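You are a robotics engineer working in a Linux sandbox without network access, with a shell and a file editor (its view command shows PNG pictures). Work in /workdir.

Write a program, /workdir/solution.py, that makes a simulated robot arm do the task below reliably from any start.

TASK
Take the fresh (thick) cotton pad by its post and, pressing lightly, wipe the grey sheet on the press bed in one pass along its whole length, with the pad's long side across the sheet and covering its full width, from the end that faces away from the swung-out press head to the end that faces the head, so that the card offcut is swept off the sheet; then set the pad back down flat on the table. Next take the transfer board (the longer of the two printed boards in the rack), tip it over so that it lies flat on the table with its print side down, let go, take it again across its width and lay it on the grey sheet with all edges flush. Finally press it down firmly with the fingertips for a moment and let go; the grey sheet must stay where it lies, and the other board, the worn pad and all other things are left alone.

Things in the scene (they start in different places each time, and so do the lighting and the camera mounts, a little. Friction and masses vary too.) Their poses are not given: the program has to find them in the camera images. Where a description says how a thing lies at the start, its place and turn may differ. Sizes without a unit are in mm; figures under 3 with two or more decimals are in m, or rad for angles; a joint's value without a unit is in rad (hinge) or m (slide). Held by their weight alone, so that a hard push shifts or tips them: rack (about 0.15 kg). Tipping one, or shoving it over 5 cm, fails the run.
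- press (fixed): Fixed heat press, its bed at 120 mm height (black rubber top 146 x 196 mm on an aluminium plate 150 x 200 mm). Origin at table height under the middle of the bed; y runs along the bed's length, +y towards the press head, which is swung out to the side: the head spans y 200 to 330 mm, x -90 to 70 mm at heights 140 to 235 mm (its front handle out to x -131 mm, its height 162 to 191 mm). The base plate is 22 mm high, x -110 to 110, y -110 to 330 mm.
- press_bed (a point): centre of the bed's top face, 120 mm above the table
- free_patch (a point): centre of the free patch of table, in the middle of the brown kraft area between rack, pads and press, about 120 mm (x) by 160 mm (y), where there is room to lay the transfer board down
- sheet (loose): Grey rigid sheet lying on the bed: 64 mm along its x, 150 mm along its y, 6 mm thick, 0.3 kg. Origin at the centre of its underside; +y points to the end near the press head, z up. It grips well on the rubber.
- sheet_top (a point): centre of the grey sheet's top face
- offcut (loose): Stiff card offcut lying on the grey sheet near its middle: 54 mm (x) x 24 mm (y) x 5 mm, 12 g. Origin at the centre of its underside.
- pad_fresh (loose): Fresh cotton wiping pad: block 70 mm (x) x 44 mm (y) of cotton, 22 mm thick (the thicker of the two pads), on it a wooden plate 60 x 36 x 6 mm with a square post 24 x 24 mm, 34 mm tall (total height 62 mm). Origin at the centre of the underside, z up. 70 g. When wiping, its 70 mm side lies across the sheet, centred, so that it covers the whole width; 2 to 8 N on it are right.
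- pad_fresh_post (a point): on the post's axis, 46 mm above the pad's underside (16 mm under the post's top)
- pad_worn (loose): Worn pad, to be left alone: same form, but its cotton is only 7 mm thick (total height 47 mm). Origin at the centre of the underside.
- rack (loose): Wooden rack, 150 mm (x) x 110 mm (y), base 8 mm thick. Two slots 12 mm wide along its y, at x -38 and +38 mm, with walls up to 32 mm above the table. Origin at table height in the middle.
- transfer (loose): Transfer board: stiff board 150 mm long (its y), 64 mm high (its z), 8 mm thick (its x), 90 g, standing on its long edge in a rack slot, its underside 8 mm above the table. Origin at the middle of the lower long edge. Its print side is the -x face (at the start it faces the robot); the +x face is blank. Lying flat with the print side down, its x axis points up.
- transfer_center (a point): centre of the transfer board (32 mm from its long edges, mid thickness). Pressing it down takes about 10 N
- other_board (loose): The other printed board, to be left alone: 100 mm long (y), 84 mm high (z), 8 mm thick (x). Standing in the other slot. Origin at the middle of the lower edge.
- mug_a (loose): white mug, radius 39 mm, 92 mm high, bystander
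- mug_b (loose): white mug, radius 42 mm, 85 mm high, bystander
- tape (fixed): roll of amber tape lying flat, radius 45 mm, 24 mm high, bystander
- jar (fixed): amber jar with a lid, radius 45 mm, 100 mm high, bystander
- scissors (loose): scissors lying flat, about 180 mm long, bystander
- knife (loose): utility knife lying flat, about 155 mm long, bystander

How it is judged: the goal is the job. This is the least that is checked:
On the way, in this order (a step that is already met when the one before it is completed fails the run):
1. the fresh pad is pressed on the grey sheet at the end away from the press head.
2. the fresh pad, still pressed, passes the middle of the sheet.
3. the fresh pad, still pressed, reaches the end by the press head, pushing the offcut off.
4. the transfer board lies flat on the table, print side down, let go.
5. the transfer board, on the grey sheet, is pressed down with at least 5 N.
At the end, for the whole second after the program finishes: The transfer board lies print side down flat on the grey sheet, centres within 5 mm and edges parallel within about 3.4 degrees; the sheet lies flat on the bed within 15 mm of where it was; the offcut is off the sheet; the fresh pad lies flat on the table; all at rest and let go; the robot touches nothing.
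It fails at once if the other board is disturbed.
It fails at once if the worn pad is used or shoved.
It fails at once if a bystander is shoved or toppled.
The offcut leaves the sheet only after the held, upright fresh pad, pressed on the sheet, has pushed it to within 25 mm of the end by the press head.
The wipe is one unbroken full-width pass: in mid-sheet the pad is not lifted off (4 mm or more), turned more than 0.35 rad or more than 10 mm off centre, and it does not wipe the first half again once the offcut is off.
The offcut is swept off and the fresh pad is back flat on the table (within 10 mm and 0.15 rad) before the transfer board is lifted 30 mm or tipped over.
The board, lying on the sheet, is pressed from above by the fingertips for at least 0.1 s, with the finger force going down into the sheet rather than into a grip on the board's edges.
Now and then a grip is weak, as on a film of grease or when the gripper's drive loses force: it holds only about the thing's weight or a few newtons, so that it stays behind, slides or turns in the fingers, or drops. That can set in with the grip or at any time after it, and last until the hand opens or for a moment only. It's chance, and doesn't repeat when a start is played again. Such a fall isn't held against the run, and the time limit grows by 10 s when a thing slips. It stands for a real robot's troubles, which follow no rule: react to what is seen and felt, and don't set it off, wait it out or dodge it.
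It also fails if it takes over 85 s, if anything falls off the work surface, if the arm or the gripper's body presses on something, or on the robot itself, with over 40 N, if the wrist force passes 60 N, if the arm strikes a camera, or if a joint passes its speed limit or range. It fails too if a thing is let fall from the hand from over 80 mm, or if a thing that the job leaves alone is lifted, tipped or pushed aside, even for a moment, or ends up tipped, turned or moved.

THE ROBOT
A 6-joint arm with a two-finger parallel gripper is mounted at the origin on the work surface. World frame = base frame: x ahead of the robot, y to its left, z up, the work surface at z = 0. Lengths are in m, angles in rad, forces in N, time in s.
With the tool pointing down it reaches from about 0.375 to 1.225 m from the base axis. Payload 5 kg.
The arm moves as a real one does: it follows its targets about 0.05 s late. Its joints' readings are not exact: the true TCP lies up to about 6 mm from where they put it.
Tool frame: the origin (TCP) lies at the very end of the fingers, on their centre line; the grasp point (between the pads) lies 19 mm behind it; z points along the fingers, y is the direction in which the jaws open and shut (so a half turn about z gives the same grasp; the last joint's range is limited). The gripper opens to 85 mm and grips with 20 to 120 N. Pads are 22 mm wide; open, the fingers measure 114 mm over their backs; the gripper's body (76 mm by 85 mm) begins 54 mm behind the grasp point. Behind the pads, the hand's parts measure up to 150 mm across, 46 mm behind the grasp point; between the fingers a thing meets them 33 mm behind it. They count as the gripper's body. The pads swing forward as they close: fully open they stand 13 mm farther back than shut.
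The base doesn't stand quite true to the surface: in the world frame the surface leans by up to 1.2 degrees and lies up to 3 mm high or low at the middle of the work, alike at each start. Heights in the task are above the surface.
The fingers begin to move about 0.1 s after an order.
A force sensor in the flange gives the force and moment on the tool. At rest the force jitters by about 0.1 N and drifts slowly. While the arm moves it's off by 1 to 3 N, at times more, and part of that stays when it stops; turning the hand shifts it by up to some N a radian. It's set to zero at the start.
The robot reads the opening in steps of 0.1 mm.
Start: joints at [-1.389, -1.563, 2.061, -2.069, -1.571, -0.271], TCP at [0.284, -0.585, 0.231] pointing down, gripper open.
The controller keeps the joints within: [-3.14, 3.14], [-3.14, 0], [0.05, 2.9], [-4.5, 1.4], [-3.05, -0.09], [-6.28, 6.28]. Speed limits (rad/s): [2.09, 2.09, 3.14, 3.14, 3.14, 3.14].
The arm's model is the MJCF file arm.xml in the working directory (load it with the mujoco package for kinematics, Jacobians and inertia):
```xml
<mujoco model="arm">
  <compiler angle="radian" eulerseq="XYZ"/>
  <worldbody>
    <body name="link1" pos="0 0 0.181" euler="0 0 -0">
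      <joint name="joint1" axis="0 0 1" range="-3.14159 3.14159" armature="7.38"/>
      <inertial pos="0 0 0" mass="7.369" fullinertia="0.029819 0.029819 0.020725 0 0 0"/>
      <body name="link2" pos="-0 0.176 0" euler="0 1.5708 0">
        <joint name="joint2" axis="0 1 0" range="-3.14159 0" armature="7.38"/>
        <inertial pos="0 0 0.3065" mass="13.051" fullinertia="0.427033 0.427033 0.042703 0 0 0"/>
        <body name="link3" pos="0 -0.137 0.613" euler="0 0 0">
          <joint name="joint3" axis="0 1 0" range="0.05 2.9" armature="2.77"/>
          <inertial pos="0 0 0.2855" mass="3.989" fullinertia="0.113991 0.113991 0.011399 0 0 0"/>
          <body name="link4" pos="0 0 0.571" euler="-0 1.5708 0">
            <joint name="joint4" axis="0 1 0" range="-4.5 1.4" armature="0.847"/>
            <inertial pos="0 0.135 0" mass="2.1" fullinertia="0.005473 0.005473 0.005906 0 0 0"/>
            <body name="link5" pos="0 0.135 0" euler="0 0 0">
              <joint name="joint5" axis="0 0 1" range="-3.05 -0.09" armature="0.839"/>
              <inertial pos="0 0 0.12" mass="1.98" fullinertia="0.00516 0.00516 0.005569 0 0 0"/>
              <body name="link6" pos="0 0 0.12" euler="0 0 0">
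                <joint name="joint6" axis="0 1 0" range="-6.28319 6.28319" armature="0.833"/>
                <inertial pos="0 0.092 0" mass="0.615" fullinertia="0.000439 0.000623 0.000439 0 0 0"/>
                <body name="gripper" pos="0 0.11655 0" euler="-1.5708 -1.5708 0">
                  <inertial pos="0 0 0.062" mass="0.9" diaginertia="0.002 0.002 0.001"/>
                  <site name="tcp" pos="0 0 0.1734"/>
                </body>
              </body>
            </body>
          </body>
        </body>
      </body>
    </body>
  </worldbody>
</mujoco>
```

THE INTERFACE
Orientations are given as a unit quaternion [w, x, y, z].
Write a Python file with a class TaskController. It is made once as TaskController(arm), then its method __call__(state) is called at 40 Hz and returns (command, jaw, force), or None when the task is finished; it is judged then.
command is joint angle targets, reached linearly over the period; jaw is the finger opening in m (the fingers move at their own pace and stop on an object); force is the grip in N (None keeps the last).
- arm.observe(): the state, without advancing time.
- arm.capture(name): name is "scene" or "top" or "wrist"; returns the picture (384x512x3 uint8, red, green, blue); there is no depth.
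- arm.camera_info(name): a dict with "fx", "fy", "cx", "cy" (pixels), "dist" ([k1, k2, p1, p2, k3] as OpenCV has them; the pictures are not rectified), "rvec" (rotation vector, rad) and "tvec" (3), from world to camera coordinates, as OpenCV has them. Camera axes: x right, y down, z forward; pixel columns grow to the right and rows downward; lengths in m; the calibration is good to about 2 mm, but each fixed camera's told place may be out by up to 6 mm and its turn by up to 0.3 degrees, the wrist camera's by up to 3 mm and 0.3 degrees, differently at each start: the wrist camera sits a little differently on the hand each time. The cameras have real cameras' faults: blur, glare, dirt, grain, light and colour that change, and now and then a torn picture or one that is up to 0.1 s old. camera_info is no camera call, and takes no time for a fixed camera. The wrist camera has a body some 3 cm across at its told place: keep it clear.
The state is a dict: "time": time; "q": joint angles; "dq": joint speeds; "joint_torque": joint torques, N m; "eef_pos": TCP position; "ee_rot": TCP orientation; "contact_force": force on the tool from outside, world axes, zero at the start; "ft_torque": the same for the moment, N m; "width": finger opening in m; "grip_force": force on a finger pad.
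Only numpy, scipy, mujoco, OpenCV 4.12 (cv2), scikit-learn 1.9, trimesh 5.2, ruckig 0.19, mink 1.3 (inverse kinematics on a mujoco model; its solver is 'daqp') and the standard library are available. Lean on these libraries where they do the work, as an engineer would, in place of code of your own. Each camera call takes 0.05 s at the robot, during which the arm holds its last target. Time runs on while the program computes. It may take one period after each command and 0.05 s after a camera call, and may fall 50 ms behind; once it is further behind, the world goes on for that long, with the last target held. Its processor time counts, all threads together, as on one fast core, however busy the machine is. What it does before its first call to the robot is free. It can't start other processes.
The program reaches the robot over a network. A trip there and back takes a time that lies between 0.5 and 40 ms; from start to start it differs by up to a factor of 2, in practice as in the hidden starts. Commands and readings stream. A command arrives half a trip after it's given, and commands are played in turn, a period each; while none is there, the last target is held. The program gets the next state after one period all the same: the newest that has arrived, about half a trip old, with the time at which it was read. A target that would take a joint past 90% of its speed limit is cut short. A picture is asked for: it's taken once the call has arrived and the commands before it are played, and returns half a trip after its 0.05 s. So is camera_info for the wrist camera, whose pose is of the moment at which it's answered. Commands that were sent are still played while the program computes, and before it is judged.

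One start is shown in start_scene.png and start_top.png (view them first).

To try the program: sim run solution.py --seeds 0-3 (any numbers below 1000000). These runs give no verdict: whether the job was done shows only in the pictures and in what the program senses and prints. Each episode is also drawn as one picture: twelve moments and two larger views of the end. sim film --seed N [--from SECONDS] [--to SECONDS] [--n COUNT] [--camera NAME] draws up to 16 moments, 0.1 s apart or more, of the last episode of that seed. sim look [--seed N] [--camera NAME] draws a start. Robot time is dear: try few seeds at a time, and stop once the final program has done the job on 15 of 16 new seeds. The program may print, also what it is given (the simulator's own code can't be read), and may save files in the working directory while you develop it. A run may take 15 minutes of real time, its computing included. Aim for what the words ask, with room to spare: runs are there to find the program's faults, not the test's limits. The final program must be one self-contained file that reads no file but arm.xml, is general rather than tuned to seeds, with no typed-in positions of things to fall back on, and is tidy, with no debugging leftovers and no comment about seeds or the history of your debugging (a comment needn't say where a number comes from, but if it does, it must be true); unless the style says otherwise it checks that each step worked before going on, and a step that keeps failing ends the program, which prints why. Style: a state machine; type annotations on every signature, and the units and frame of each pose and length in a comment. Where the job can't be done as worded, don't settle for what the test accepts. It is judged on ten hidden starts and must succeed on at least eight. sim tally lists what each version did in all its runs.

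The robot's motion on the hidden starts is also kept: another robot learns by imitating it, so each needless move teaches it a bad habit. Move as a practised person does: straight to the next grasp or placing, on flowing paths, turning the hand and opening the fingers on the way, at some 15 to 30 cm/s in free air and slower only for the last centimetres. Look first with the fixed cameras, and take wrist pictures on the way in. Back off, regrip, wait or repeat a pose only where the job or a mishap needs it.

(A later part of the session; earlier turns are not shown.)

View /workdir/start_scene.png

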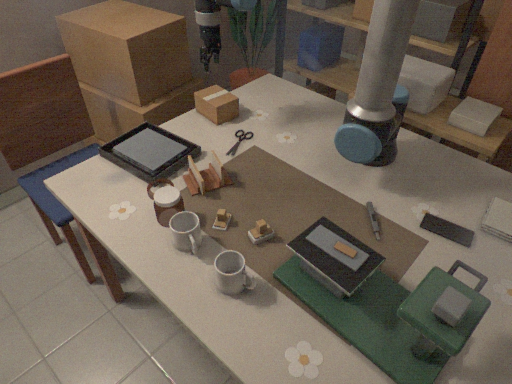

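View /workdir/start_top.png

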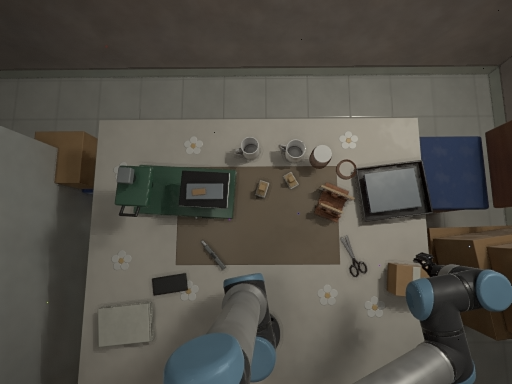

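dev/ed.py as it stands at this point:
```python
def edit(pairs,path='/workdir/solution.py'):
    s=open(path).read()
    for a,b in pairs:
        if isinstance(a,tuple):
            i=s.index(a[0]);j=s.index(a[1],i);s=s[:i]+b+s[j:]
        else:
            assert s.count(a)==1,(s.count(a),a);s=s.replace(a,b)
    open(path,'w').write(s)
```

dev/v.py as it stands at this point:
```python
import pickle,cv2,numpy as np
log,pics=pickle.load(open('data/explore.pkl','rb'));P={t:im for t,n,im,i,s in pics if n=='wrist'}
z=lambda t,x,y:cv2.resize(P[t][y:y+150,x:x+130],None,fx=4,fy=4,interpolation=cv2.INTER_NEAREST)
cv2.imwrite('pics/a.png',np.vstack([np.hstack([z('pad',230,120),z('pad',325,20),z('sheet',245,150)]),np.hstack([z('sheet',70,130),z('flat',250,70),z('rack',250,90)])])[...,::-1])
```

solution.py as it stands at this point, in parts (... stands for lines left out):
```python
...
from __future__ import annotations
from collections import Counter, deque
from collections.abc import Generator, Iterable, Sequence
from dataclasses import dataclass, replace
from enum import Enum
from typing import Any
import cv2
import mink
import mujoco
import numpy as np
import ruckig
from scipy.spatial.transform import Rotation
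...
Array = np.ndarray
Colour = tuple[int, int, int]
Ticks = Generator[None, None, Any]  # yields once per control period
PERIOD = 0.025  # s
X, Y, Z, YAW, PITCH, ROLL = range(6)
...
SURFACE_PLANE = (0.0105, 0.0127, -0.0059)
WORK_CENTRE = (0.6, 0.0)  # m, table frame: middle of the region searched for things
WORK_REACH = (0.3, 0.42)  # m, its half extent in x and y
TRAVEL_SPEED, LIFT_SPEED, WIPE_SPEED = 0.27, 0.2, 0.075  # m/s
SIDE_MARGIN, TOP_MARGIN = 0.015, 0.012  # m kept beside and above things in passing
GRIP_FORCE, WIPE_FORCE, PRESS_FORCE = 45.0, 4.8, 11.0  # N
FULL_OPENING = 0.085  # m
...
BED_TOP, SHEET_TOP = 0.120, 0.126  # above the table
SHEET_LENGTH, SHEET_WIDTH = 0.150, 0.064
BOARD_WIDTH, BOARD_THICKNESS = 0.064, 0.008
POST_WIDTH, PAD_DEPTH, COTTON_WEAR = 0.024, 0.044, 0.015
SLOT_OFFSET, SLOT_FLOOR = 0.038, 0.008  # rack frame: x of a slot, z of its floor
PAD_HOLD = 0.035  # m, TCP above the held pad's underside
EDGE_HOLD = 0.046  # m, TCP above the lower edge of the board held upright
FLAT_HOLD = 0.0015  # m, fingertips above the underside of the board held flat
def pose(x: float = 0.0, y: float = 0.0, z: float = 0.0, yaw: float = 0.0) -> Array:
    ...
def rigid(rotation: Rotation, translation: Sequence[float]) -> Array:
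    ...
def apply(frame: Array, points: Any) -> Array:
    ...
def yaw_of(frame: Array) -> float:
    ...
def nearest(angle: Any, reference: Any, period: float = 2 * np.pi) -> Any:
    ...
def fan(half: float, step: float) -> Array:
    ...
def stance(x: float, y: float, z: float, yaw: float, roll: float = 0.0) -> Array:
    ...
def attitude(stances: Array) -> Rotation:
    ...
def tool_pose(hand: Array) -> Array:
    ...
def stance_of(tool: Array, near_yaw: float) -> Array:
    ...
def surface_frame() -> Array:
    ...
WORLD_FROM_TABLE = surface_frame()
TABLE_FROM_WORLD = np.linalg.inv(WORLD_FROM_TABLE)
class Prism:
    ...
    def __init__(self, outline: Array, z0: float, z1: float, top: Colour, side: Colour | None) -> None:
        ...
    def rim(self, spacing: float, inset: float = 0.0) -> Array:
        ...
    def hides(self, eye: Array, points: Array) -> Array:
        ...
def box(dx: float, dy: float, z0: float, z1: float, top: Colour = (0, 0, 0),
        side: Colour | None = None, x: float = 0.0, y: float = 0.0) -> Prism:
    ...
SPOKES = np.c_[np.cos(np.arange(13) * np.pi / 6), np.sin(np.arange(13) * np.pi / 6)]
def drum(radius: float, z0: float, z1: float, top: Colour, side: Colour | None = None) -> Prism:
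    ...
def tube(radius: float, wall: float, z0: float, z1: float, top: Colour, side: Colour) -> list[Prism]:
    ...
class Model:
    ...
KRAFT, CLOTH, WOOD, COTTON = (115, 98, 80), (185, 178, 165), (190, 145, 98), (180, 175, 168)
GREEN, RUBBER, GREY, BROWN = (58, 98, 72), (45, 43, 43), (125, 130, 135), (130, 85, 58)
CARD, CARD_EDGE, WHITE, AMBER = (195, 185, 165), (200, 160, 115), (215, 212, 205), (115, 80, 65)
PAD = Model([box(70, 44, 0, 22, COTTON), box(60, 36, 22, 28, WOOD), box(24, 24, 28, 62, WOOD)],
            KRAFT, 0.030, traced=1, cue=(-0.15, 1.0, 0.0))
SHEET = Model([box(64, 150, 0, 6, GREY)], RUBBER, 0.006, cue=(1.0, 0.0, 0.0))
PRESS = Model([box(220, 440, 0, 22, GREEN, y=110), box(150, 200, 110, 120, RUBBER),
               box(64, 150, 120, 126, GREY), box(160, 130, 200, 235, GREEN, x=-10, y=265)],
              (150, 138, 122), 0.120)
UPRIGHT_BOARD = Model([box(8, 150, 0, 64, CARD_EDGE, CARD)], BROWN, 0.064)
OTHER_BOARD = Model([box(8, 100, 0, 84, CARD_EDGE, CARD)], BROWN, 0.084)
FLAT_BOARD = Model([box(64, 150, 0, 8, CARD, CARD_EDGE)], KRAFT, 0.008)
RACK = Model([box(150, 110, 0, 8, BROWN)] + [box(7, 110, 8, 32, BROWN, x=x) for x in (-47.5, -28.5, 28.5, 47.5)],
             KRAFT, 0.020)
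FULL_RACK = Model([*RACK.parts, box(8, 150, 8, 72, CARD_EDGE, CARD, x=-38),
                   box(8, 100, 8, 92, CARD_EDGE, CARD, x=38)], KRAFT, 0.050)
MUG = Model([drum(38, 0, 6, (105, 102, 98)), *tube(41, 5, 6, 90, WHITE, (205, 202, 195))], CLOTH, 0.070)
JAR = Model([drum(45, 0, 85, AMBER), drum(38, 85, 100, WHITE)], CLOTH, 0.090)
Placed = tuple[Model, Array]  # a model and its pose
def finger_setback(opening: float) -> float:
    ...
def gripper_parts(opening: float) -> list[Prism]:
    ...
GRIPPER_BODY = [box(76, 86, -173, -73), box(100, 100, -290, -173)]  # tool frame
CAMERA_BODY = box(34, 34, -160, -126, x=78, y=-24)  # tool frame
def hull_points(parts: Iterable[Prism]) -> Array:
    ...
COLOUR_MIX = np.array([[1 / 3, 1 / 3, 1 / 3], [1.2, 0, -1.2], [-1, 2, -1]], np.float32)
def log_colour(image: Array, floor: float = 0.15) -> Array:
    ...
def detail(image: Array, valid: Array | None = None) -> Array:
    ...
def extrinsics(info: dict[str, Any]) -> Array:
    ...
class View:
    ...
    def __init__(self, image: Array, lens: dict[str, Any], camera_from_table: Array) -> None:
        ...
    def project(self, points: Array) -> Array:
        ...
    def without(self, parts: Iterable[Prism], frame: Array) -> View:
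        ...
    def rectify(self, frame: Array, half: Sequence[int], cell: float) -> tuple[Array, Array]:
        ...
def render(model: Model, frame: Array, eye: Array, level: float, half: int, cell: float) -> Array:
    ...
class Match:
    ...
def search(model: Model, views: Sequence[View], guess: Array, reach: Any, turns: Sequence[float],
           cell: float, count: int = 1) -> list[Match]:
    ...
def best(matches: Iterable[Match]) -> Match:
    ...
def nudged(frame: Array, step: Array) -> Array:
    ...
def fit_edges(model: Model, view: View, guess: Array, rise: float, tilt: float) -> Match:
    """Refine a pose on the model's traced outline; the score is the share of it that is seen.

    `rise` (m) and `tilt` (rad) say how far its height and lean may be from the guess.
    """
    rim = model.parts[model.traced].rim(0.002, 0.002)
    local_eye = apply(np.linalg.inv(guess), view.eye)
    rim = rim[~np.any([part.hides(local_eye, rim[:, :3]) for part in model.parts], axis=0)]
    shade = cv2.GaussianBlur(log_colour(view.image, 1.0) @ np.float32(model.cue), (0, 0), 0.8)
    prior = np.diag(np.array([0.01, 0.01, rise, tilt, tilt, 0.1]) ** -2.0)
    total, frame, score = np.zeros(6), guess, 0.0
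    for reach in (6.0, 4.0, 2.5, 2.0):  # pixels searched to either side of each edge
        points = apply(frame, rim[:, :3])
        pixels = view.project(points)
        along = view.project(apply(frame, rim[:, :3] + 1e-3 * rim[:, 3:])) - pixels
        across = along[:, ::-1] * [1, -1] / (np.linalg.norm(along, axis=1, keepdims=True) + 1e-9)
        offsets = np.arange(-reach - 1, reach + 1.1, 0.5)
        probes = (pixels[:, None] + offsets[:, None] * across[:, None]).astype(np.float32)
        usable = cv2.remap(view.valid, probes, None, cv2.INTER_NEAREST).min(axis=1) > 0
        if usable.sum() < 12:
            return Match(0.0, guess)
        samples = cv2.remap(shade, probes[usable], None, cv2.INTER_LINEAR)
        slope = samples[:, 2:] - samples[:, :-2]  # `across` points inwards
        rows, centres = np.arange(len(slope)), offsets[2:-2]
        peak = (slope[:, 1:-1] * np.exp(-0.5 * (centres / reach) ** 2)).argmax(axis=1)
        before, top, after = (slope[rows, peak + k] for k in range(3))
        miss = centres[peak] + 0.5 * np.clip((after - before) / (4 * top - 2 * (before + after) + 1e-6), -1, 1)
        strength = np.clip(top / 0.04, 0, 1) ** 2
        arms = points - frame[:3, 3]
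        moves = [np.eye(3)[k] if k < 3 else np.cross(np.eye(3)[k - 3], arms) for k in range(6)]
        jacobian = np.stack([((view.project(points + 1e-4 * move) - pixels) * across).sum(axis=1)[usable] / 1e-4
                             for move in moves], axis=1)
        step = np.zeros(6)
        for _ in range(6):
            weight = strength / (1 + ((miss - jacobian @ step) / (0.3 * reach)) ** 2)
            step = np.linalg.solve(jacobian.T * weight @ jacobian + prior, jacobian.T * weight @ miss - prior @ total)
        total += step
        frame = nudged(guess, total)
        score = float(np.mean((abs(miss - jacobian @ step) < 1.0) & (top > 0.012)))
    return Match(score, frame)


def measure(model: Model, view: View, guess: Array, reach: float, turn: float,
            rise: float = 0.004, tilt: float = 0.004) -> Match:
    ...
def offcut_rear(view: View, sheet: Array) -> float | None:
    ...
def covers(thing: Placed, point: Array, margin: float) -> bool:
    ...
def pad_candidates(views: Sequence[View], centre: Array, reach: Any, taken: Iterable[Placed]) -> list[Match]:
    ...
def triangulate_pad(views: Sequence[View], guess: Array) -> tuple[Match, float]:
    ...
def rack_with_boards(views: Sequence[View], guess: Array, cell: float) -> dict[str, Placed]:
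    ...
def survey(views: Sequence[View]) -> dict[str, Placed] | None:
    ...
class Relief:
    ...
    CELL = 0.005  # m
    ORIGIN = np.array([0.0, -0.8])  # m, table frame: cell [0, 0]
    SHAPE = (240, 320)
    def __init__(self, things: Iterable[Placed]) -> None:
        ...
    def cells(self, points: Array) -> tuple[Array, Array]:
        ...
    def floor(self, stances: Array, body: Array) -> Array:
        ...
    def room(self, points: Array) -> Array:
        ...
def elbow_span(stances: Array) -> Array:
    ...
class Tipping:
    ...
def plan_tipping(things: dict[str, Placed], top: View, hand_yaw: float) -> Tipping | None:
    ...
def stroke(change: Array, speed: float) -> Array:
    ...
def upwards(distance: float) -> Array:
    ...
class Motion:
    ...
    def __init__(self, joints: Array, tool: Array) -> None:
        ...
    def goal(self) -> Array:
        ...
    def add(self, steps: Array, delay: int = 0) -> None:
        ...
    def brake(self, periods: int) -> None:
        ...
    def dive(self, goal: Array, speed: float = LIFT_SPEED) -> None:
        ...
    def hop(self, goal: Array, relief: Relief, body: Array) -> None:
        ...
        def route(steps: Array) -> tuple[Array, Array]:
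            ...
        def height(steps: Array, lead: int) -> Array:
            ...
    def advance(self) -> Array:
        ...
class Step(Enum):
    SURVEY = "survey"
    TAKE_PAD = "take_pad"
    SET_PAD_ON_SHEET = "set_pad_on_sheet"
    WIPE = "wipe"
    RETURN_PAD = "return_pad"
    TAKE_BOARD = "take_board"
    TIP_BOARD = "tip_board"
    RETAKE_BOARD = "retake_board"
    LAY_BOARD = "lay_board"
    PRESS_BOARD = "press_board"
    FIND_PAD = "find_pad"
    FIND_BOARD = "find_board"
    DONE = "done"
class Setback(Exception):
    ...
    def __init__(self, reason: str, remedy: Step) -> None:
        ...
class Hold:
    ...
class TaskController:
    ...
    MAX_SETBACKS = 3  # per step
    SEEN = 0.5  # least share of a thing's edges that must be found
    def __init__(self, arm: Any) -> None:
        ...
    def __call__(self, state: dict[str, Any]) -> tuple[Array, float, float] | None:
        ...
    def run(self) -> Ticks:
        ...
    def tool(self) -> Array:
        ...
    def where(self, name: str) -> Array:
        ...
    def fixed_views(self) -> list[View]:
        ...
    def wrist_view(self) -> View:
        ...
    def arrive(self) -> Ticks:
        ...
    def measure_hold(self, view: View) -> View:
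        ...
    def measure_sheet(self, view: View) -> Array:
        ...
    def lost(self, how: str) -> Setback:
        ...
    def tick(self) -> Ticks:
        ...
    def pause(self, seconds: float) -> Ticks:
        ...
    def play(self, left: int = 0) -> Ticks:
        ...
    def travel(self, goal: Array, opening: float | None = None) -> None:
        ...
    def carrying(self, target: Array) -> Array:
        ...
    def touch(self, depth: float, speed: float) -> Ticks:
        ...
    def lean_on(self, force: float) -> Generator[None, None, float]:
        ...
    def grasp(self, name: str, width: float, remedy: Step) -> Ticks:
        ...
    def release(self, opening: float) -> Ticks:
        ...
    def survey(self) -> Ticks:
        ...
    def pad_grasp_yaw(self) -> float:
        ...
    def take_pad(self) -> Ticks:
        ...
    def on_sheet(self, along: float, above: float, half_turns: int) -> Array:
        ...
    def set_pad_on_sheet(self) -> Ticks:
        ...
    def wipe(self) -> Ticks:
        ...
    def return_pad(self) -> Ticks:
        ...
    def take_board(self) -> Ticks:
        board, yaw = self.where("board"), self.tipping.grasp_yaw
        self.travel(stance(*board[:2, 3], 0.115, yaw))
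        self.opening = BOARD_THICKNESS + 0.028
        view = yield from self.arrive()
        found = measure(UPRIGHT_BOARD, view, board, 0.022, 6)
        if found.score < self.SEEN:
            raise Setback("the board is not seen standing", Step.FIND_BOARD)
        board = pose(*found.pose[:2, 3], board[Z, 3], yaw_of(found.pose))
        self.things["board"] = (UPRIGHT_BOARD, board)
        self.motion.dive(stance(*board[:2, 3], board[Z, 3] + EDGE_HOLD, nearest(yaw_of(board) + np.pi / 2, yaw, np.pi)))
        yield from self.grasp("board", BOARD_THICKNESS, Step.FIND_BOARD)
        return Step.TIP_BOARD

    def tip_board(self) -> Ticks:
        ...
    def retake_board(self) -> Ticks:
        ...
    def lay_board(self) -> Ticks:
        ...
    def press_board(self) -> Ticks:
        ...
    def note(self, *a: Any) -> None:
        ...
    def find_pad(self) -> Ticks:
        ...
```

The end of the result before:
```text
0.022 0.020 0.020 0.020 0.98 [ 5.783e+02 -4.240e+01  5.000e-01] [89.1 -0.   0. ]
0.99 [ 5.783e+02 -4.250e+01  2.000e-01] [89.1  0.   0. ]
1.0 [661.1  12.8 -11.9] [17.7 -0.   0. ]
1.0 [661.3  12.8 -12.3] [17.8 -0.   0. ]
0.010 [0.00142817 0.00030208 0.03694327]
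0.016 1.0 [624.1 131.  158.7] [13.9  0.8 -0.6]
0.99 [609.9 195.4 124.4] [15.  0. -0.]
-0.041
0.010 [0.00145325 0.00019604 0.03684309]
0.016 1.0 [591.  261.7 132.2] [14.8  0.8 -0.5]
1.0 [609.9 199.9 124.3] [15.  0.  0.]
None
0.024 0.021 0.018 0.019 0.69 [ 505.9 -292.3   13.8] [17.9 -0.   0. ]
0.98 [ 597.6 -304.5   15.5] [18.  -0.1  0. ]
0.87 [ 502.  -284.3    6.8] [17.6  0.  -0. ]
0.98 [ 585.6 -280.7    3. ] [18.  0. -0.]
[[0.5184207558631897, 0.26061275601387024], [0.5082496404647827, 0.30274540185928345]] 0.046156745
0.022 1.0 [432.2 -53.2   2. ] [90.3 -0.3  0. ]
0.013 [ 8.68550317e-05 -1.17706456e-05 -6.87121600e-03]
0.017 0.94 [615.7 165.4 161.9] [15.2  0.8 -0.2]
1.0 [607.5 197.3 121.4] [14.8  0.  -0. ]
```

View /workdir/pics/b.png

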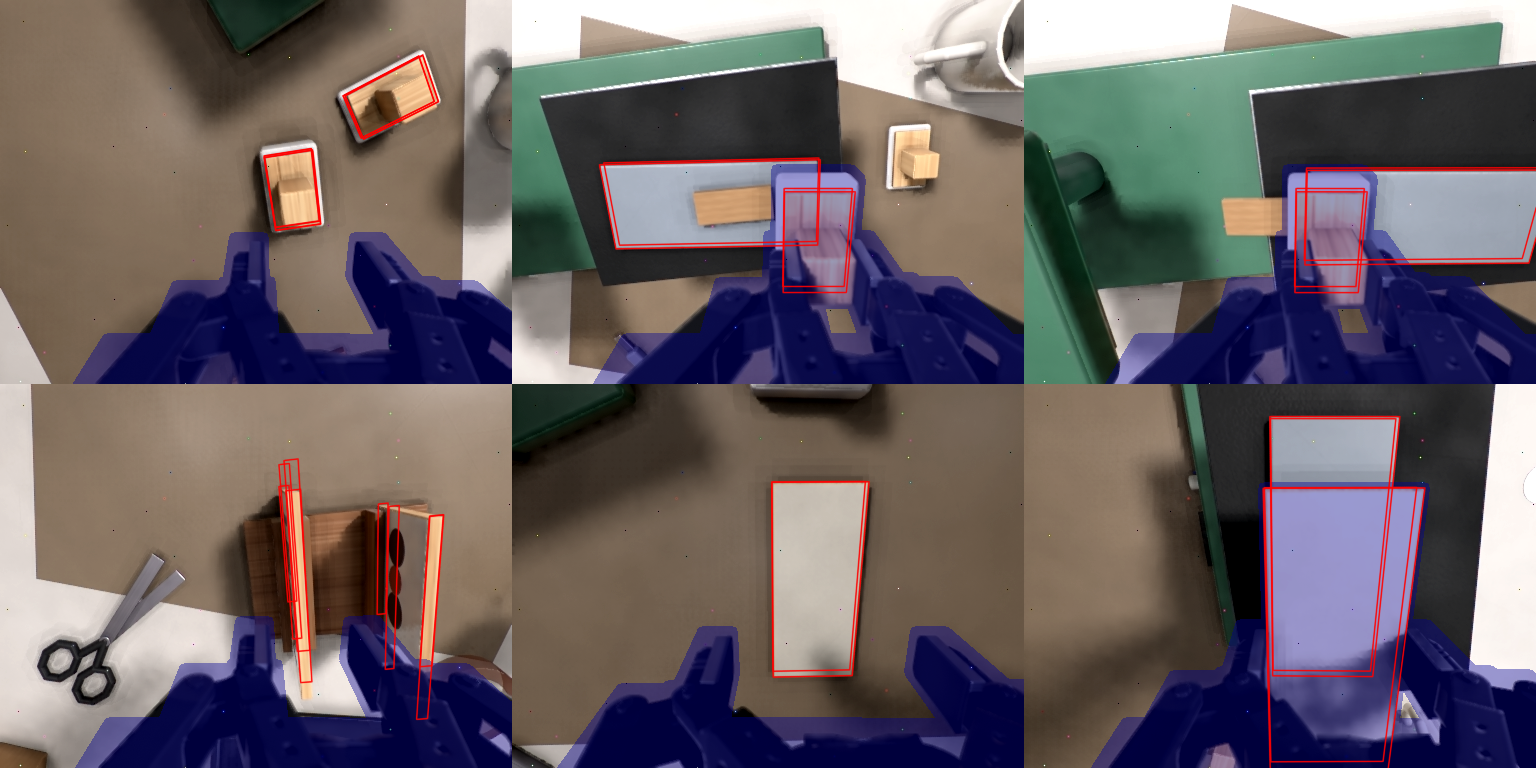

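```bash
cd /workdir; cat > dev/e2.py <<'E'
from ed import edit
edit([
('''    rim = model.parts[model.traced].rim(0.002, 0.002)
    local_eye = apply(np.linalg.inv(guess), view.eye)
    rim = rim[~np.any([part.hides(local_eye, rim[:, :3]) for part in model.parts], axis=0)]
''','''    rim = model.parts[model.traced].rim(0.002, 0.002)
    local_eye = apply(np.linalg.inv(guess), view.eye)
    rim = rim[~np.any([part.hides(local_eye, rim[:, :3]) for part in model.parts], axis=0)]
    side_in_sight = np.cross(local_eye - rim[:, :3], rim[:, 3:])[:, Z] > 0
    rim[side_in_sight, Z] -= 0.003  # there the edge blurs into the side face
'''),
(('        found = measure(UPRIGHT_BOARD, view, board, 0.022','        board = pose(*found'),'''        self.things.update(rack_with_boards([view], self.where("rack"), 0.003))
        if np.linalg.norm((self.where("board") - board)[:2, 3]) > SLOT_OFFSET:
            raise Setback("the transfer board is in the other slot", Step.TAKE_BOARD)
        found = fit_edges(UPRIGHT_BOARD, view, self.where("board"), 0.002, 0.004)
        self.note("rack", found.score, *(np.linalg.inv(self.where("board")) @ found.pose)[:3, 3])
        if found.score < self.SEEN - 0.15:
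            raise Setback("the board is not seen standing", Step.FIND_BOARD)
'''),
])
E
(cd dev; python e2.py)
cat > dev/wrap_tail.py <<'E'

import pickle,os,time as _time
_Base=TaskController
_fit=fit_edges
_FITS=[]
def fit_edges(model,view,guess,rise,tilt):
    r=_fit(model,view,guess,rise,tilt);_FITS.append((id(view.image),[p.corners for p in model.parts[model.traced:model.traced+1]],view.project(apply(r.pose,model.parts[model.traced].corners)),r.score));return r
class TaskController(_Base):
    def __init__(s,arm):
        s.log=[];s.pics=[];s.notes=[];super().__init__(arm);s.t0=None
    def note(s,*a):
        s.notes.append(a);print('   ',a[0],[None if x is None else round(float(x)*1e3,1) for x in a[1:]])
    def wrist_view(s):
        v=super().wrist_view();s.pics.append((s.step.value,s.state['time'],'wrist',v.image,v.lens,v.camera_from_table,v.valid>0,id(v.image)));return v
    def fixed_views(s):
        V=super().fixed_views()
        for n,v in zip(('top','scene'),V):s.pics.append((s.step.value,s.state['time'],n,v.image,v.lens,v.camera_from_table,None,id(v.image)))
        return V
    def __call__(s,st):
        try: r=super().__call__(st)
        except Exception:
            import traceback;print(traceback.format_exc());r=None
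        s.log.append((s.step.value,st,s.motion.now.copy(),s.opening,s.unloaded,s.hold is not None))
        if r is not None: r=INJECT(s,st,r)
        if r is None:
            k=len([f for f in os.listdir('data') if f.startswith('run')]);print('    log',k)
            pickle.dump(dict(log=s.log,pics=s.pics,notes=s.notes,fits=_FITS,things={n:t[1] for n,t in s.things.items()},home=s.pad_home),open(f'data/run{k}.pkl','wb'))
        return r
def INJECT(s,st,r): return r
E
cat > dev/go.sh <<'E'
cd /workdir; cat solution.py dev/wrap_tail.py $2 > dev/logged.py; sim run dev/logged.py --seeds $1
E
cat > dev/show.py <<'E'
import sys,pickle,cv2,numpy as np
W=[]
for k in sys.argv[1:]:
    d=pickle.load(open(f'data/run{k}.pkl','rb'))
    for step,t,n,im,lens,T,valid,i in d['pics']:
        if step=='survey':continue
        im=im.copy();txt=f'{k} {step} {t:.1f}'
        for j,_,uv,sc in d['fits']:
            if j==i: cv2.polylines(im,[np.round(uv[len(uv)//2:]*16).astype('i4')],True,(255,0,0),1,cv2.LINE_AA,4);txt+=f' {sc:.2f}'
        cv2.putText(im,txt[:48],(5,20),0,.6,(255,255,0),2);W.append(cv2.resize(im,(448,336),interpolation=cv2.INTER_AREA))
W+= [W[0]*0]*(-len(W)%4)
cv2.imwrite('pics/a.png',np.vstack([np.hstack(W[i:i+4]) for i in range(0,len(W),4)])[...,::-1])
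E
cat > dev/stat.py <<'E'
import sys,pickle,numpy as np,itertools
for k in sys.argv[1:]:
    d=pickle.load(open(f'data/run{k}.pkl','rb'));txt=''
    for step,g in itertools.groupby(d['log'],lambda l:l[0]):
        g=list(g);F=np.array([l[1]['contact_force'][2]-l[4] for l in g]);txt+=f" {step[:10]} {g[-1][1]['time']-g[0][1]['time']:.1f}s/{F.max():.0f}N"
        if step=='wipe': w=F[8:-3].round(1);ww=f'wipe {w.min()}..{w.max()} {w[::5]}'
    gr=[l[1]['grip_force'] for l in d['log'] if l[5]]
    print(k,txt,'\n   ',ww,'min grip',round(min(gr)))
E
mv dev/stat.py dev/stats_.py; bash dev/go.sh 0-2; python dev/stats_.py 0 1 2; python dev/show.py 0 1
```

View /workdir/pics/a.png

```text
seed 0: ran (5.71 s, 0.96 s of it while the program computed)
  peaks (forces smoothed over 0.04 s; joint_speed as a share of its limit): {'wrist_N': 1.55, 'joint_speed': 0.26}
  printed:
    3.9 s, take_pad: the pad is not seen
    4.2 s, find_pad: not yet
    giving up in find_pad: not yet
        log 0
seed 1: ran (30.35 s, 0.97 s of it while the program computed)
  peaks (forces smoothed over 0.04 s; joint_speed as a share of its limit): {'wrist_N': 25.66, 'joint_speed': 0.41}
  printed:
        pad [161.0, 163.2, -5.0]
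        rack [569.6, 0.9, -2.1, 2.3]
        flat [0.6]
        table [509.4, -61.8, -0.7]
        lay [120.9]
        press [624.9, 310.1, 0.0]
        final [0.6, -0.1, 7.2, -0.4]
    done after 28.9 s
        log 1
seed 2: ran (29.9 s, 0.92 s of it while the program computed)
  peaks (forces smoothed over 0.04 s; joint_speed as a share of its limit): {'wrist_N': 15.53, 'joint_speed': 0.54}
  printed:
        pad [161.0, 160.7, 6.0]
        rack [788.3, 0.1, 0.4, 2.8]
        flat [-1.0]
        table [550.3, -40.9, -0.7]
        lay [121.3]
        press [562.1, 245.7, 0.1]
        final [0.9, 0.1, 7.7, 1.3]
    done after 28.5 s
        log 2
seed 0 drawn, picture: /workdir/pics/film_20_0.png
seed 1 drawn, picture: /workdir/pics/film_20_1.png
seed 2 drawn, picture: /workdir/pics/film_20_2.png
3 run
Traceback (most recent call last):
  File "/workdir/dev/stats_.py", line 8, in <module>
    print(k,txt,'\n   ',ww,'min grip',round(min(gr)))
                        ^^
NameError: name 'ww' is not defined
```

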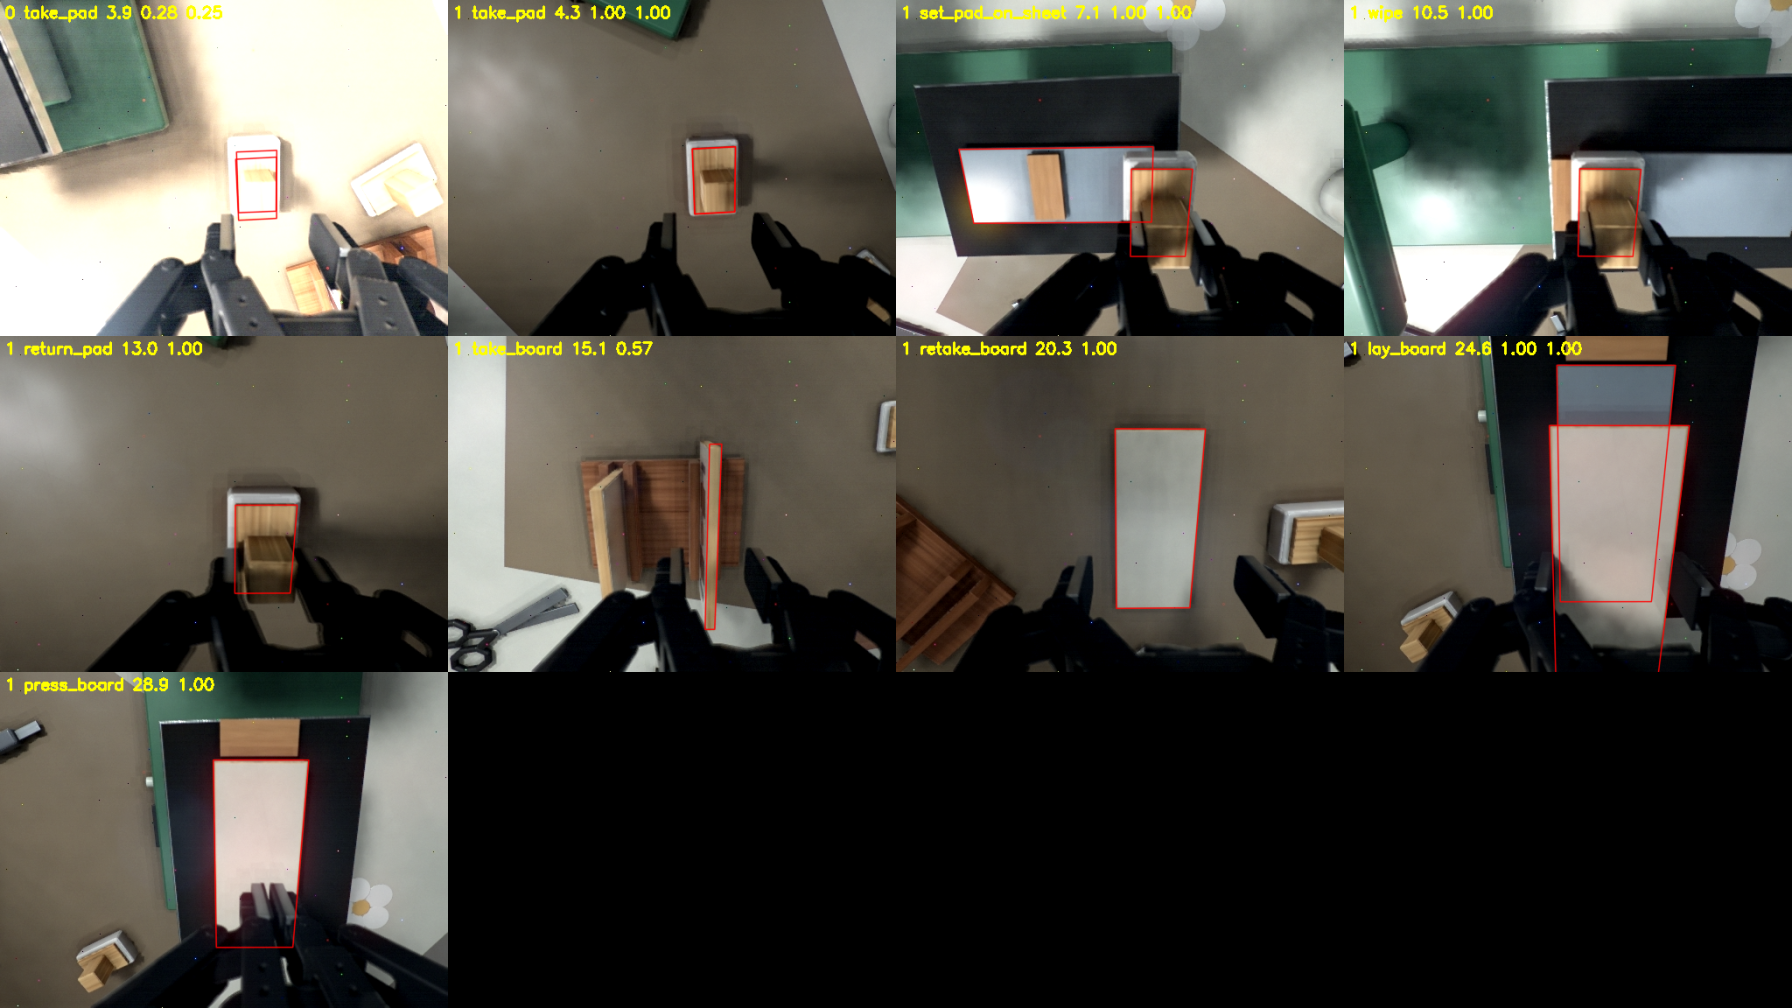

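```bash
cd /workdir; cat > dev/inj_expo.py <<'E'
def take_pad(s):
    pad,yaw=s.where('pad'),s.pad_grasp_yaw();s.opening=.044
    s.wrist_view()
    s.travel(stance(*pad[:2,3],.105,yaw));yield from s.arrive()
    for k in range(5):
        yield from s.pause(.05 if k<3 else .8);s.wrist_view()
    s.travel(stance(*pad[:2,3],.075,yaw));yield from s.arrive()
    s.travel(stance(*s.where('board')[:2,3],.115,s.tipping.grasp_yaw));yield from s.arrive()
    s.travel(stance(*s.tipping.lying[:2,3],.065,s.tipping.grasp_yaw));yield from s.arrive()
    s.travel(stance(*s.where('sheet')[:2,3],.19,1.3));yield from s.arrive()
    print([round(p[3].mean()) for p in s.pics])
    return Step.DONE
TaskController.take_pad=take_pad
E
bash dev/go.sh 0 dev/inj_expo.py; python dev/stats_.py 1 2; python dev/show.py 3
```

View /workdir/pics/a.png

```text
seed 0: ran (12.44 s, 1.0 s of it while the program computed)
  peaks (forces smoothed over 0.04 s; joint_speed as a share of its limit): {'wrist_N': 2.0, 'joint_speed': 0.33}
  printed:
    [107, 119, 181, 190, 190, 190, 190, 190, 190, 189, 205, 190, 191]
    done after 11.0 s
        log 3
seed 0 drawn, picture: /workdir/pics/film_21_0.png
1 run
1  survey 0.0s/-0N take_pad 4.4s/6N set_pad_on 2.9s/3N wipe 2.0s/8N return_pad 2.5s/18N take_board 3.2s/20N tip_board 2.7s/12N retake_boa 3.6s/29N lay_board 3.1s/16N press_boar 3.2s/11N done 0.0s/-0N 
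    wipe 0.8..5.7 [0.8 1.6 3.3 3.  4.  4.3 4.4 4.4 5.1 5.3 4.7 4.5 5.7 5.7 5. ] min grip 44
2  survey 0.0s/-0N take_pad 4.3s/3N set_pad_on 2.4s/2N wipe 2.0s/7N return_pad 2.7s/15N take_board 3.3s/18N tip_board 3.0s/9N retake_boa 3.6s/17N lay_board 3.0s/12N press_boar 3.0s/13N done 0.0s/-0N 
    wipe 1.7..5.5 [1.7 2.4 3.1 3.5 4.  4.2 4.  4.2 4.5 4.  3.9 4.7 5.  4.3 4.4] min grip 45
```

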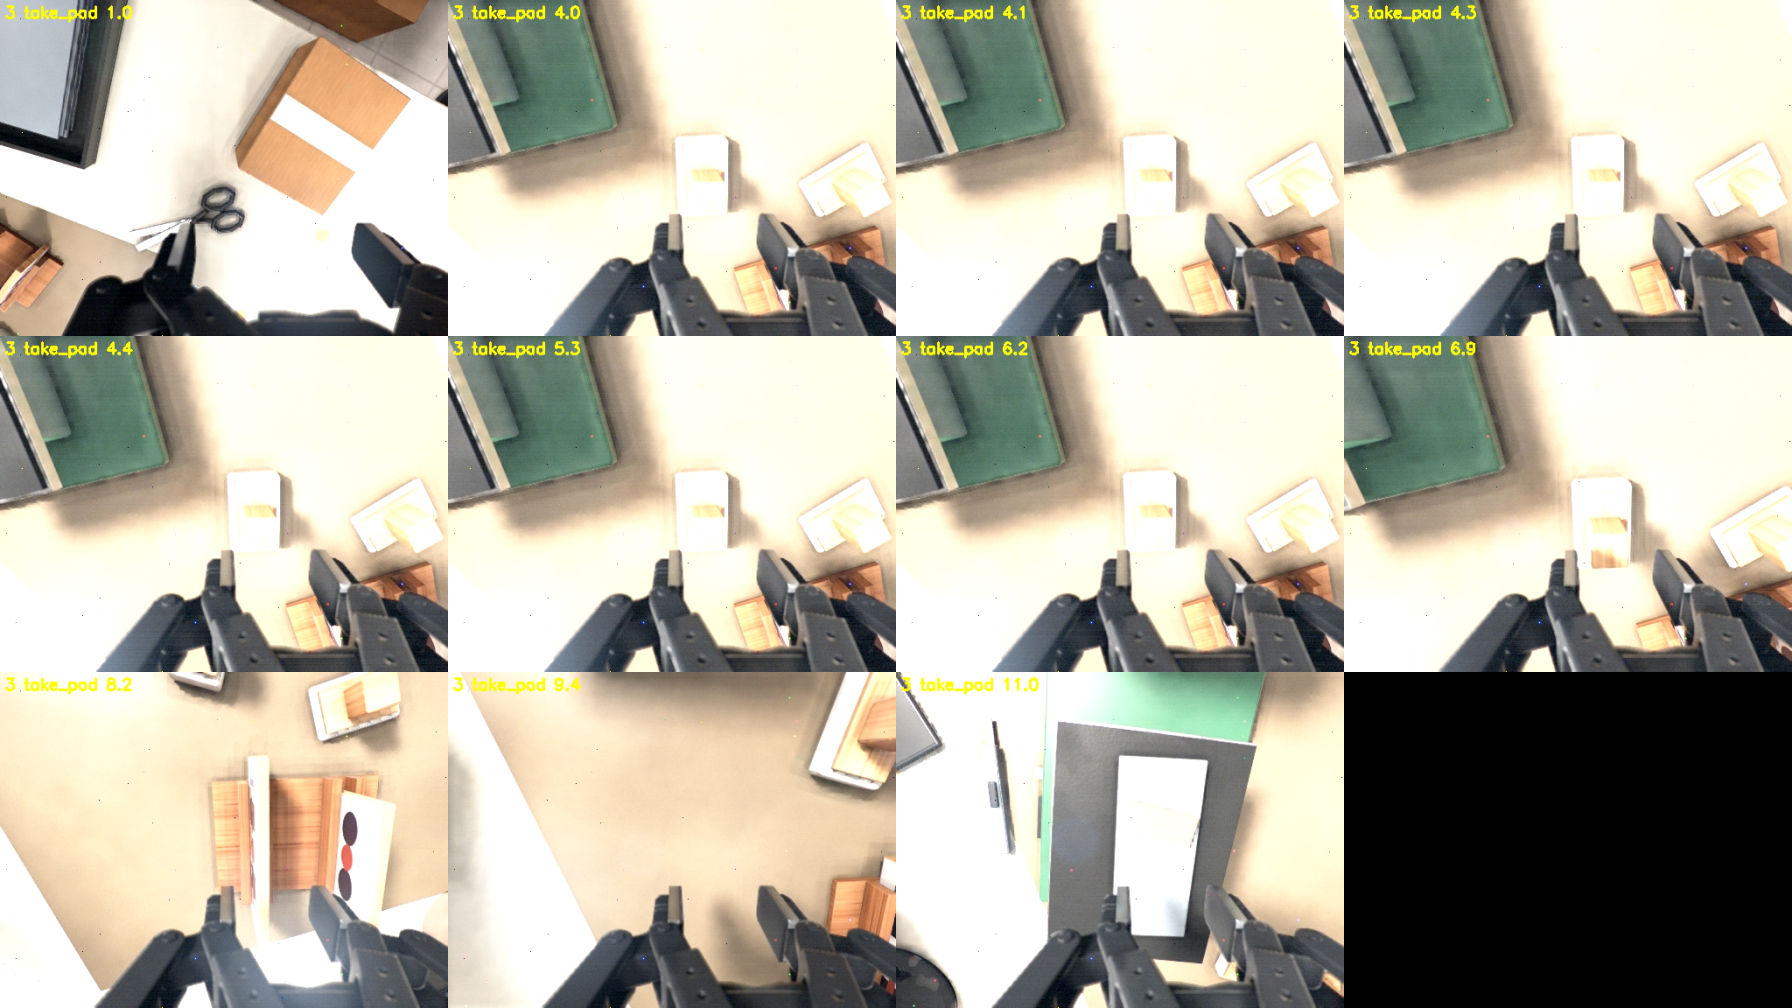

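```bash
cd /workdir; cat > dev/tr.py <<'E'
import sys,pickle,numpy as np
d=pickle.load(open(f'data/run{sys.argv[1]}.pkl','rb'))
a=list(map(float,sys.argv[2:]))
for step,s,p,o,u,h in d['log']:
    if any(x<=s['time']<=y for x,y in zip(a[::2],a[1::2])): print(f"{s['time']:.2f} {step[:8]} z {p[2]*1e3:.2f} {s['eef_pos'][2]*1e3:.2f} F {np.round(s['contact_force'],1)} u {u:.1f} w {s['width']*1e3:.1f}/{o*1e3:.0f} g {s['grip_force']:.0f}")
E
python dev/tr.py 1 8.3 8.7 12.75 13.3 15.8 16.4 21.6 22.5; python -c "
import pickle
print([round(pickle.load(open(f'data/cap{k}.pkl','rb'))['wrist'][0].mean()) for k in range(16)])"
```

```text
8.31 set_pad_ z 161.36 166.25 F [0.4 7.1 0.1] u -0.1 w 23.2/0 g 44
8.33 set_pad_ z 161.21 166.09 F [ 0.6  6.9 -0. ] u -0.1 w 23.2/0 g 44
8.36 set_pad_ z 161.06 165.94 F [ 0.5  6.7 -0.2] u -0.1 w 23.2/0 g 44
8.38 set_pad_ z 160.91 165.79 F [-0.4  6.6  2.6] u -0.1 w 23.2/0 g 45
8.41 wipe z 161.44 165.72 F [-0.7  6.9  4.6] u -0.1 w 23.2/0 g 45
8.43 wipe z 161.44 165.70 F [-1.   6.9  5.6] u -0.1 w 23.2/0 g 45
8.46 wipe z 161.46 165.66 F [-1.7  6.6  7.5] u -0.1 w 23.2/0 g 45
8.48 wipe z 161.47 165.70 F [-1.   6.9  6.1] u -0.1 w 23.2/0 g 45
8.51 wipe z 161.44 165.82 F [0.5 6.9 0.6] u -0.1 w 23.2/0 g 44
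8.53 wipe z 161.41 165.85 F [0.2 6.9 0. ] u -0.1 w 23.2/0 g 44
8.56 wipe z 161.39 165.83 F [0.4 6.5 0.2] u -0.1 w 23.2/0 g 44
8.58 wipe z 161.36 165.81 F [0.7 6.5 0.5] u -0.1 w 23.2/0 g 44
8.61 wipe z 161.33 165.81 F [1.  6.5 0.7] u -0.1 w 23.2/0 g 44
8.63 wipe z 161.31 165.80 F [0.9 6.2 1.4] u -0.1 w 23.2/0 g 44
8.66 wipe z 161.29 165.79 F [0.9 5.9 1. ] u -0.1 w 23.2/0 g 45
8.68 wipe z 161.27 165.80 F [1.3 6.  1.2] u -0.1 w 23.2/0 g 45
12.76 return_p z 34.93 36.44 F [-1.9  8.5  0.3] u -0.6 w 23.2/0 g 44
12.78 return_p z 34.73 36.26 F [-2.   8.4 -0.1] u -0.6 w 23.2/0 g 44
12.81 return_p z 34.53 36.08 F [-1.8  8.5 -0.2] u -0.6 w 23.2/0 g 44
12.83 return_p z 35.15 35.88 F [-3.3  9.2  5.7] u -0.6 w 23.2/40 g 45
12.86 return_p z 35.15 35.80 F [-6.5  9.2 14. ] u -0.6 w 23.2/40 g 46
12.88 return_p z 35.15 35.76 F [-7.3  9.2 17.3] u -0.6 w 23.2/40 g 47
12.91 return_p z 35.15 35.81 F [-5.2  9.3 12.7] u -0.6 w 23.2/40 g 46
12.93 return_p z 35.15 35.91 F [-1.3  8.3 -0.2] u -0.6 w 23.2/40 g 44
12.96 return_p z 35.15 35.97 F [-1.3  8.3 -0. ] u -0.6 w 23.2/40 g 44
12.98 return_p z 35.15 35.96 F [-1.2  8.  -0.4] u -0.6 w 23.9/40 g 17
13.01 take_boa z 35.16 35.94 F [-1.5  7.8  0.5] u -0.6 w 26.8/36 g 0
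13.13 take_boa z 35.29 35.88 F [-1.4  7.8  0.7] u -0.6 w 40.0/36 g 0
13.16 take_boa z 35.62 35.89 F [-1.6  7.9  0.4] u -0.6 w 40.0/36 g 0
13.18 take_boa z 36.28 35.89 F [-1.3  8.1  0.4] u -0.6 w 40.0/36 g 0
13.21 take_boa z 37.35 35.91 F [-1.4  8.   0.6] u -0.6 w 40.0/36 g 0
13.23 take_boa z 38.96 35.99 F [-1.2  8.   0.1] u -0.6 w 40.0/36 g 0
13.26 take_boa z 41.17 36.22 F [-1.1  8.4 -0.4] u -0.6 w 39.4/36 g 0
13.28 take_boa z 43.99 36.72 F [-0.9  8.6 -0.6] u -0.6 w 36.9/36 g 0
15.80 take_boa z 54.02 52.13 F [-4.3  7.8 -1.7] u -0.6 w 36.0/0 g 0
15.82 take_boa z 54.00 50.90 F [-4.6  8.3 -1.3] u -0.6 w 36.0/0 g 0
15.85 take_boa z 54.00 50.08 F [-4.7  7.9 -0.5] u -0.6 w 36.0/0 g 0
15.88 take_boa z 54.00 49.63 F [-4.8  7.6 -0.4] u -0.6 w 36.0/0 g 0
15.90 take_boa z 54.00 49.46 F [-4.7  7.8 -0.3] u -0.6 w 36.0/0 g 0
15.93 take_boa z 54.00 49.45 F [-4.9  8.1 -0.1] u -0.6 w 36.0/0 g 0
15.95 take_boa z 54.00 49.51 F [-4.8  7.7  0.2] u -0.6 w 35.4/0 g 0
15.97 take_boa z 54.00 49.60 F [-4.8  7.7  0.2] u -0.6 w 32.4/0 g 0
16.00 take_boa z 54.00 49.66 F [-4.9  7.5  0.2] u -0.6 w 28.8/0 g 0
16.02 take_boa z 54.00 49.70 F [-5.   7.8  0.4] u -0.6 w 25.2/0 g 0
16.05 take_boa z 54.00 49.74 F [-4.9  7.8  0.3] u -0.6 w 21.4/0 g 0
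16.07 take_boa z 54.00 49.76 F [-4.9  7.7  0.2] u -0.6 w 17.7/0 g 0
16.10 take_boa z 54.00 49.78 F [-4.8  7.6  0.5] u -0.6 w 14.0/0 g 0
16.12 take_boa z 54.00 49.78 F [-5.   7.7  0.3] u -0.6 w 10.2/0 g 0
16.15 take_boa z 54.00 49.81 F [-7.9 12.2 19.7] u -0.6 w 6.9/0 g 45
16.18 take_boa z 54.00 49.92 F [-5.1  7.5  1.4] u -0.6 w 6.9/0 g 45
16.20 tip_boar z 54.02 49.89 F [-5.   7.3  1.7] u -0.6 w 6.9/0 g 45
16.23 tip_boar z 54.14 49.89 F [-5.   7.7  1.7] u 0.2 w 6.9/0 g 45
16.25 tip_boar z 54.48 49.90 F [-4.7  7.5  1.5] u 0.2 w 6.9/0 g 45
16.27 tip_boar z 55.13 49.90 F [-4.6  7.5  1.4] u 0.3 w 6.9/0 g 45
16.30 tip_boar z 56.20 49.91 F [-4.7  7.7  0.2] u 0.3 w 6.9/0 g 45
16.32 tip_boar z 57.80 49.96 F [-4.7  7.9 -0.9] u 0.2 w 6.9/0 g 45
16.35 tip_boar z 59.97 50.14 F [-5.   7.5 -1.4] u 0.2 w 6.9/0 g 45
16.38 tip_boar z 62.61 50.61 F [-4.8  7.4 -1.4] u 0.2 w 6.9/0 g 45
16.40 tip_boar z 65.63 51.45 F [-4.7  7.7 -2.1] u 0.2 w 6.9/0 g 45
21.62 retake_b z -9.57 -10.36 F [-7.   5.3  0.5] u 0.2 w 78.0/78 g 0
21.64 retake_b z -9.70 -10.49 F [-6.6  5.3  0.6] u 0.2 w 78.0/78 g 0
21.67 retake_b z -9.82 -10.61 F [-6.9  5.1  0.6] u 0.2 w 78.0/78 g 0
21.69 retake_b z -9.95 -10.74 F [-7.   5.4  0.6] u 0.2 w 78.0/78 g 0
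21.72 retake_b z -10.07 -10.86 F [-7.   5.2  0.4] u 0.2 w 78.0/78 g 0
21.74 retake_b z -10.20 -10.99 F [-7.2  5.2  0.4] u 0.2 w 78.0/78 g 0
21.77 retake_b z -10.32 -11.12 F [-6.8  5.2  0.5] u 0.2 w 78.0/78 g 0
21.79 retake_b z -10.45 -11.24 F [-6.4  5.6  0.3] u 0.2 w 78.0/78 g 0
21.82 retake_b z -10.57 -11.36 F [-6.4  5.5  0.7] u 0.2 w 78.0/78 g 0
21.84 retake_b z -10.70 -11.48 F [-6.9  5.5  0.6] u 0.2 w 78.0/78 g 0
21.87 retake_b z -10.82 -11.61 F [-7.   5.1  0.7] u 0.2 w 78.0/78 g 0
21.89 retake_b z -10.95 -11.74 F [-7.   5.1  0.3] u 0.2 w 78.0/78 g 0
21.92 retake_b z -11.07 -11.86 F [-7.1  5.3  0.5] u 0.3 w 78.0/78 g 0
21.94 retake_b z -11.20 -11.98 F [-7.   5.   0.3] u 0.3 w 78.0/78 g 0
21.97 retake_b z -11.32 -12.11 F [-7.1  5.2  0.1] u 0.3 w 78.0/78 g 0
21.99 retake_b z -11.45 -12.24 F [-7.1  5.1  0.3] u 0.3 w 78.0/78 g 0
22.02 retake_b z -10.49 -12.34 F [-11.1   7.   10. ] u 0.3 w 78.0/78 g 5
22.04 retake_b z -10.38 -12.41 F [-15.9   9.2  21.3] u 0.3 w 78.0/78 g 11
22.07 retake_b z -10.07 -12.45 F [-19.4  10.5  29.5] u 0.3 w 78.0/78 g 15
22.09 retake_b z -9.50 -12.38 F [-17.2  10.   22.9] u 0.3 w 78.0/78 g 12
22.12 retake_b z -8.74 -12.10 F [-7.1  5.4 -0.2] u 0.3 w 78.0/78 g 0
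22.14 retake_b z -7.88 -11.78 F [-6.7  5.4 -0.2] u 0.3 w 78.0/78 g 0
22.17 retake_b z -7.02 -11.46 F [-6.6  5.3 -0.3] u 0.3 w 78.0/78 g 0
22.19 retake_b z -6.26 -11.02 F [-6.9  5.4 -0.6] u 0.3 w 78.0/78 g 0
22.22 retake_b z -5.69 -10.40 F [-6.7  5.2 -0.2] u 0.3 w 78.0/78 g 0
22.24 retake_b z -5.38 -9.62 F [-6.3  5.2 -0. ] u 0.3 w 78.0/78 g 0
22.27 retake_b z -5.27 -8.79 F [-6.1  5.1 -0.1] u 0.3 w 78.0/0 g 0
22.29 retake_b z -5.25 -7.98 F [-6.7  5.2  0.5] u 0.3 w 78.0/0 g 0
22.32 retake_b z -5.25 -7.31 F [-6.6  4.8  0.5] u 0.3 w 78.0/0 g 0
22.34 retake_b z -5.25 -6.84 F [-6.8  5.3  0.6] u 0.3 w 78.0/0 g 0
22.37 retake_b z -5.25 -6.57 F [-6.9  5.5  0.4] u 0.3 w 78.0/0 g 0
22.39 retake_b z -5.25 -6.47 F [-6.7  5.3  0.2] u 0.3 w 78.0/0 g 0
22.42 retake_b z -5.25 -6.45 F [-6.9  5.4 -0.1] u 0.3 w 77.5/0 g 0
22.44 retake_b z -5.25 -6.48 F [-6.6  5.3 -0.1] u 0.3 w 74.5/0 g 0
22.47 retake_b z -5.25 -6.50 F [-7.   5.4  0.1] u 0.3 w 71.1/0 g 0
22.49 retake_b z -5.25 -6.53 F [-6.8  5.3  0.2] u 0.3 w 67.6/0 g 0
[181, 68, 120, 84, 113, 67, 117, 98, 115, 114, 115, 118, 64, 107, 112, 119]
```

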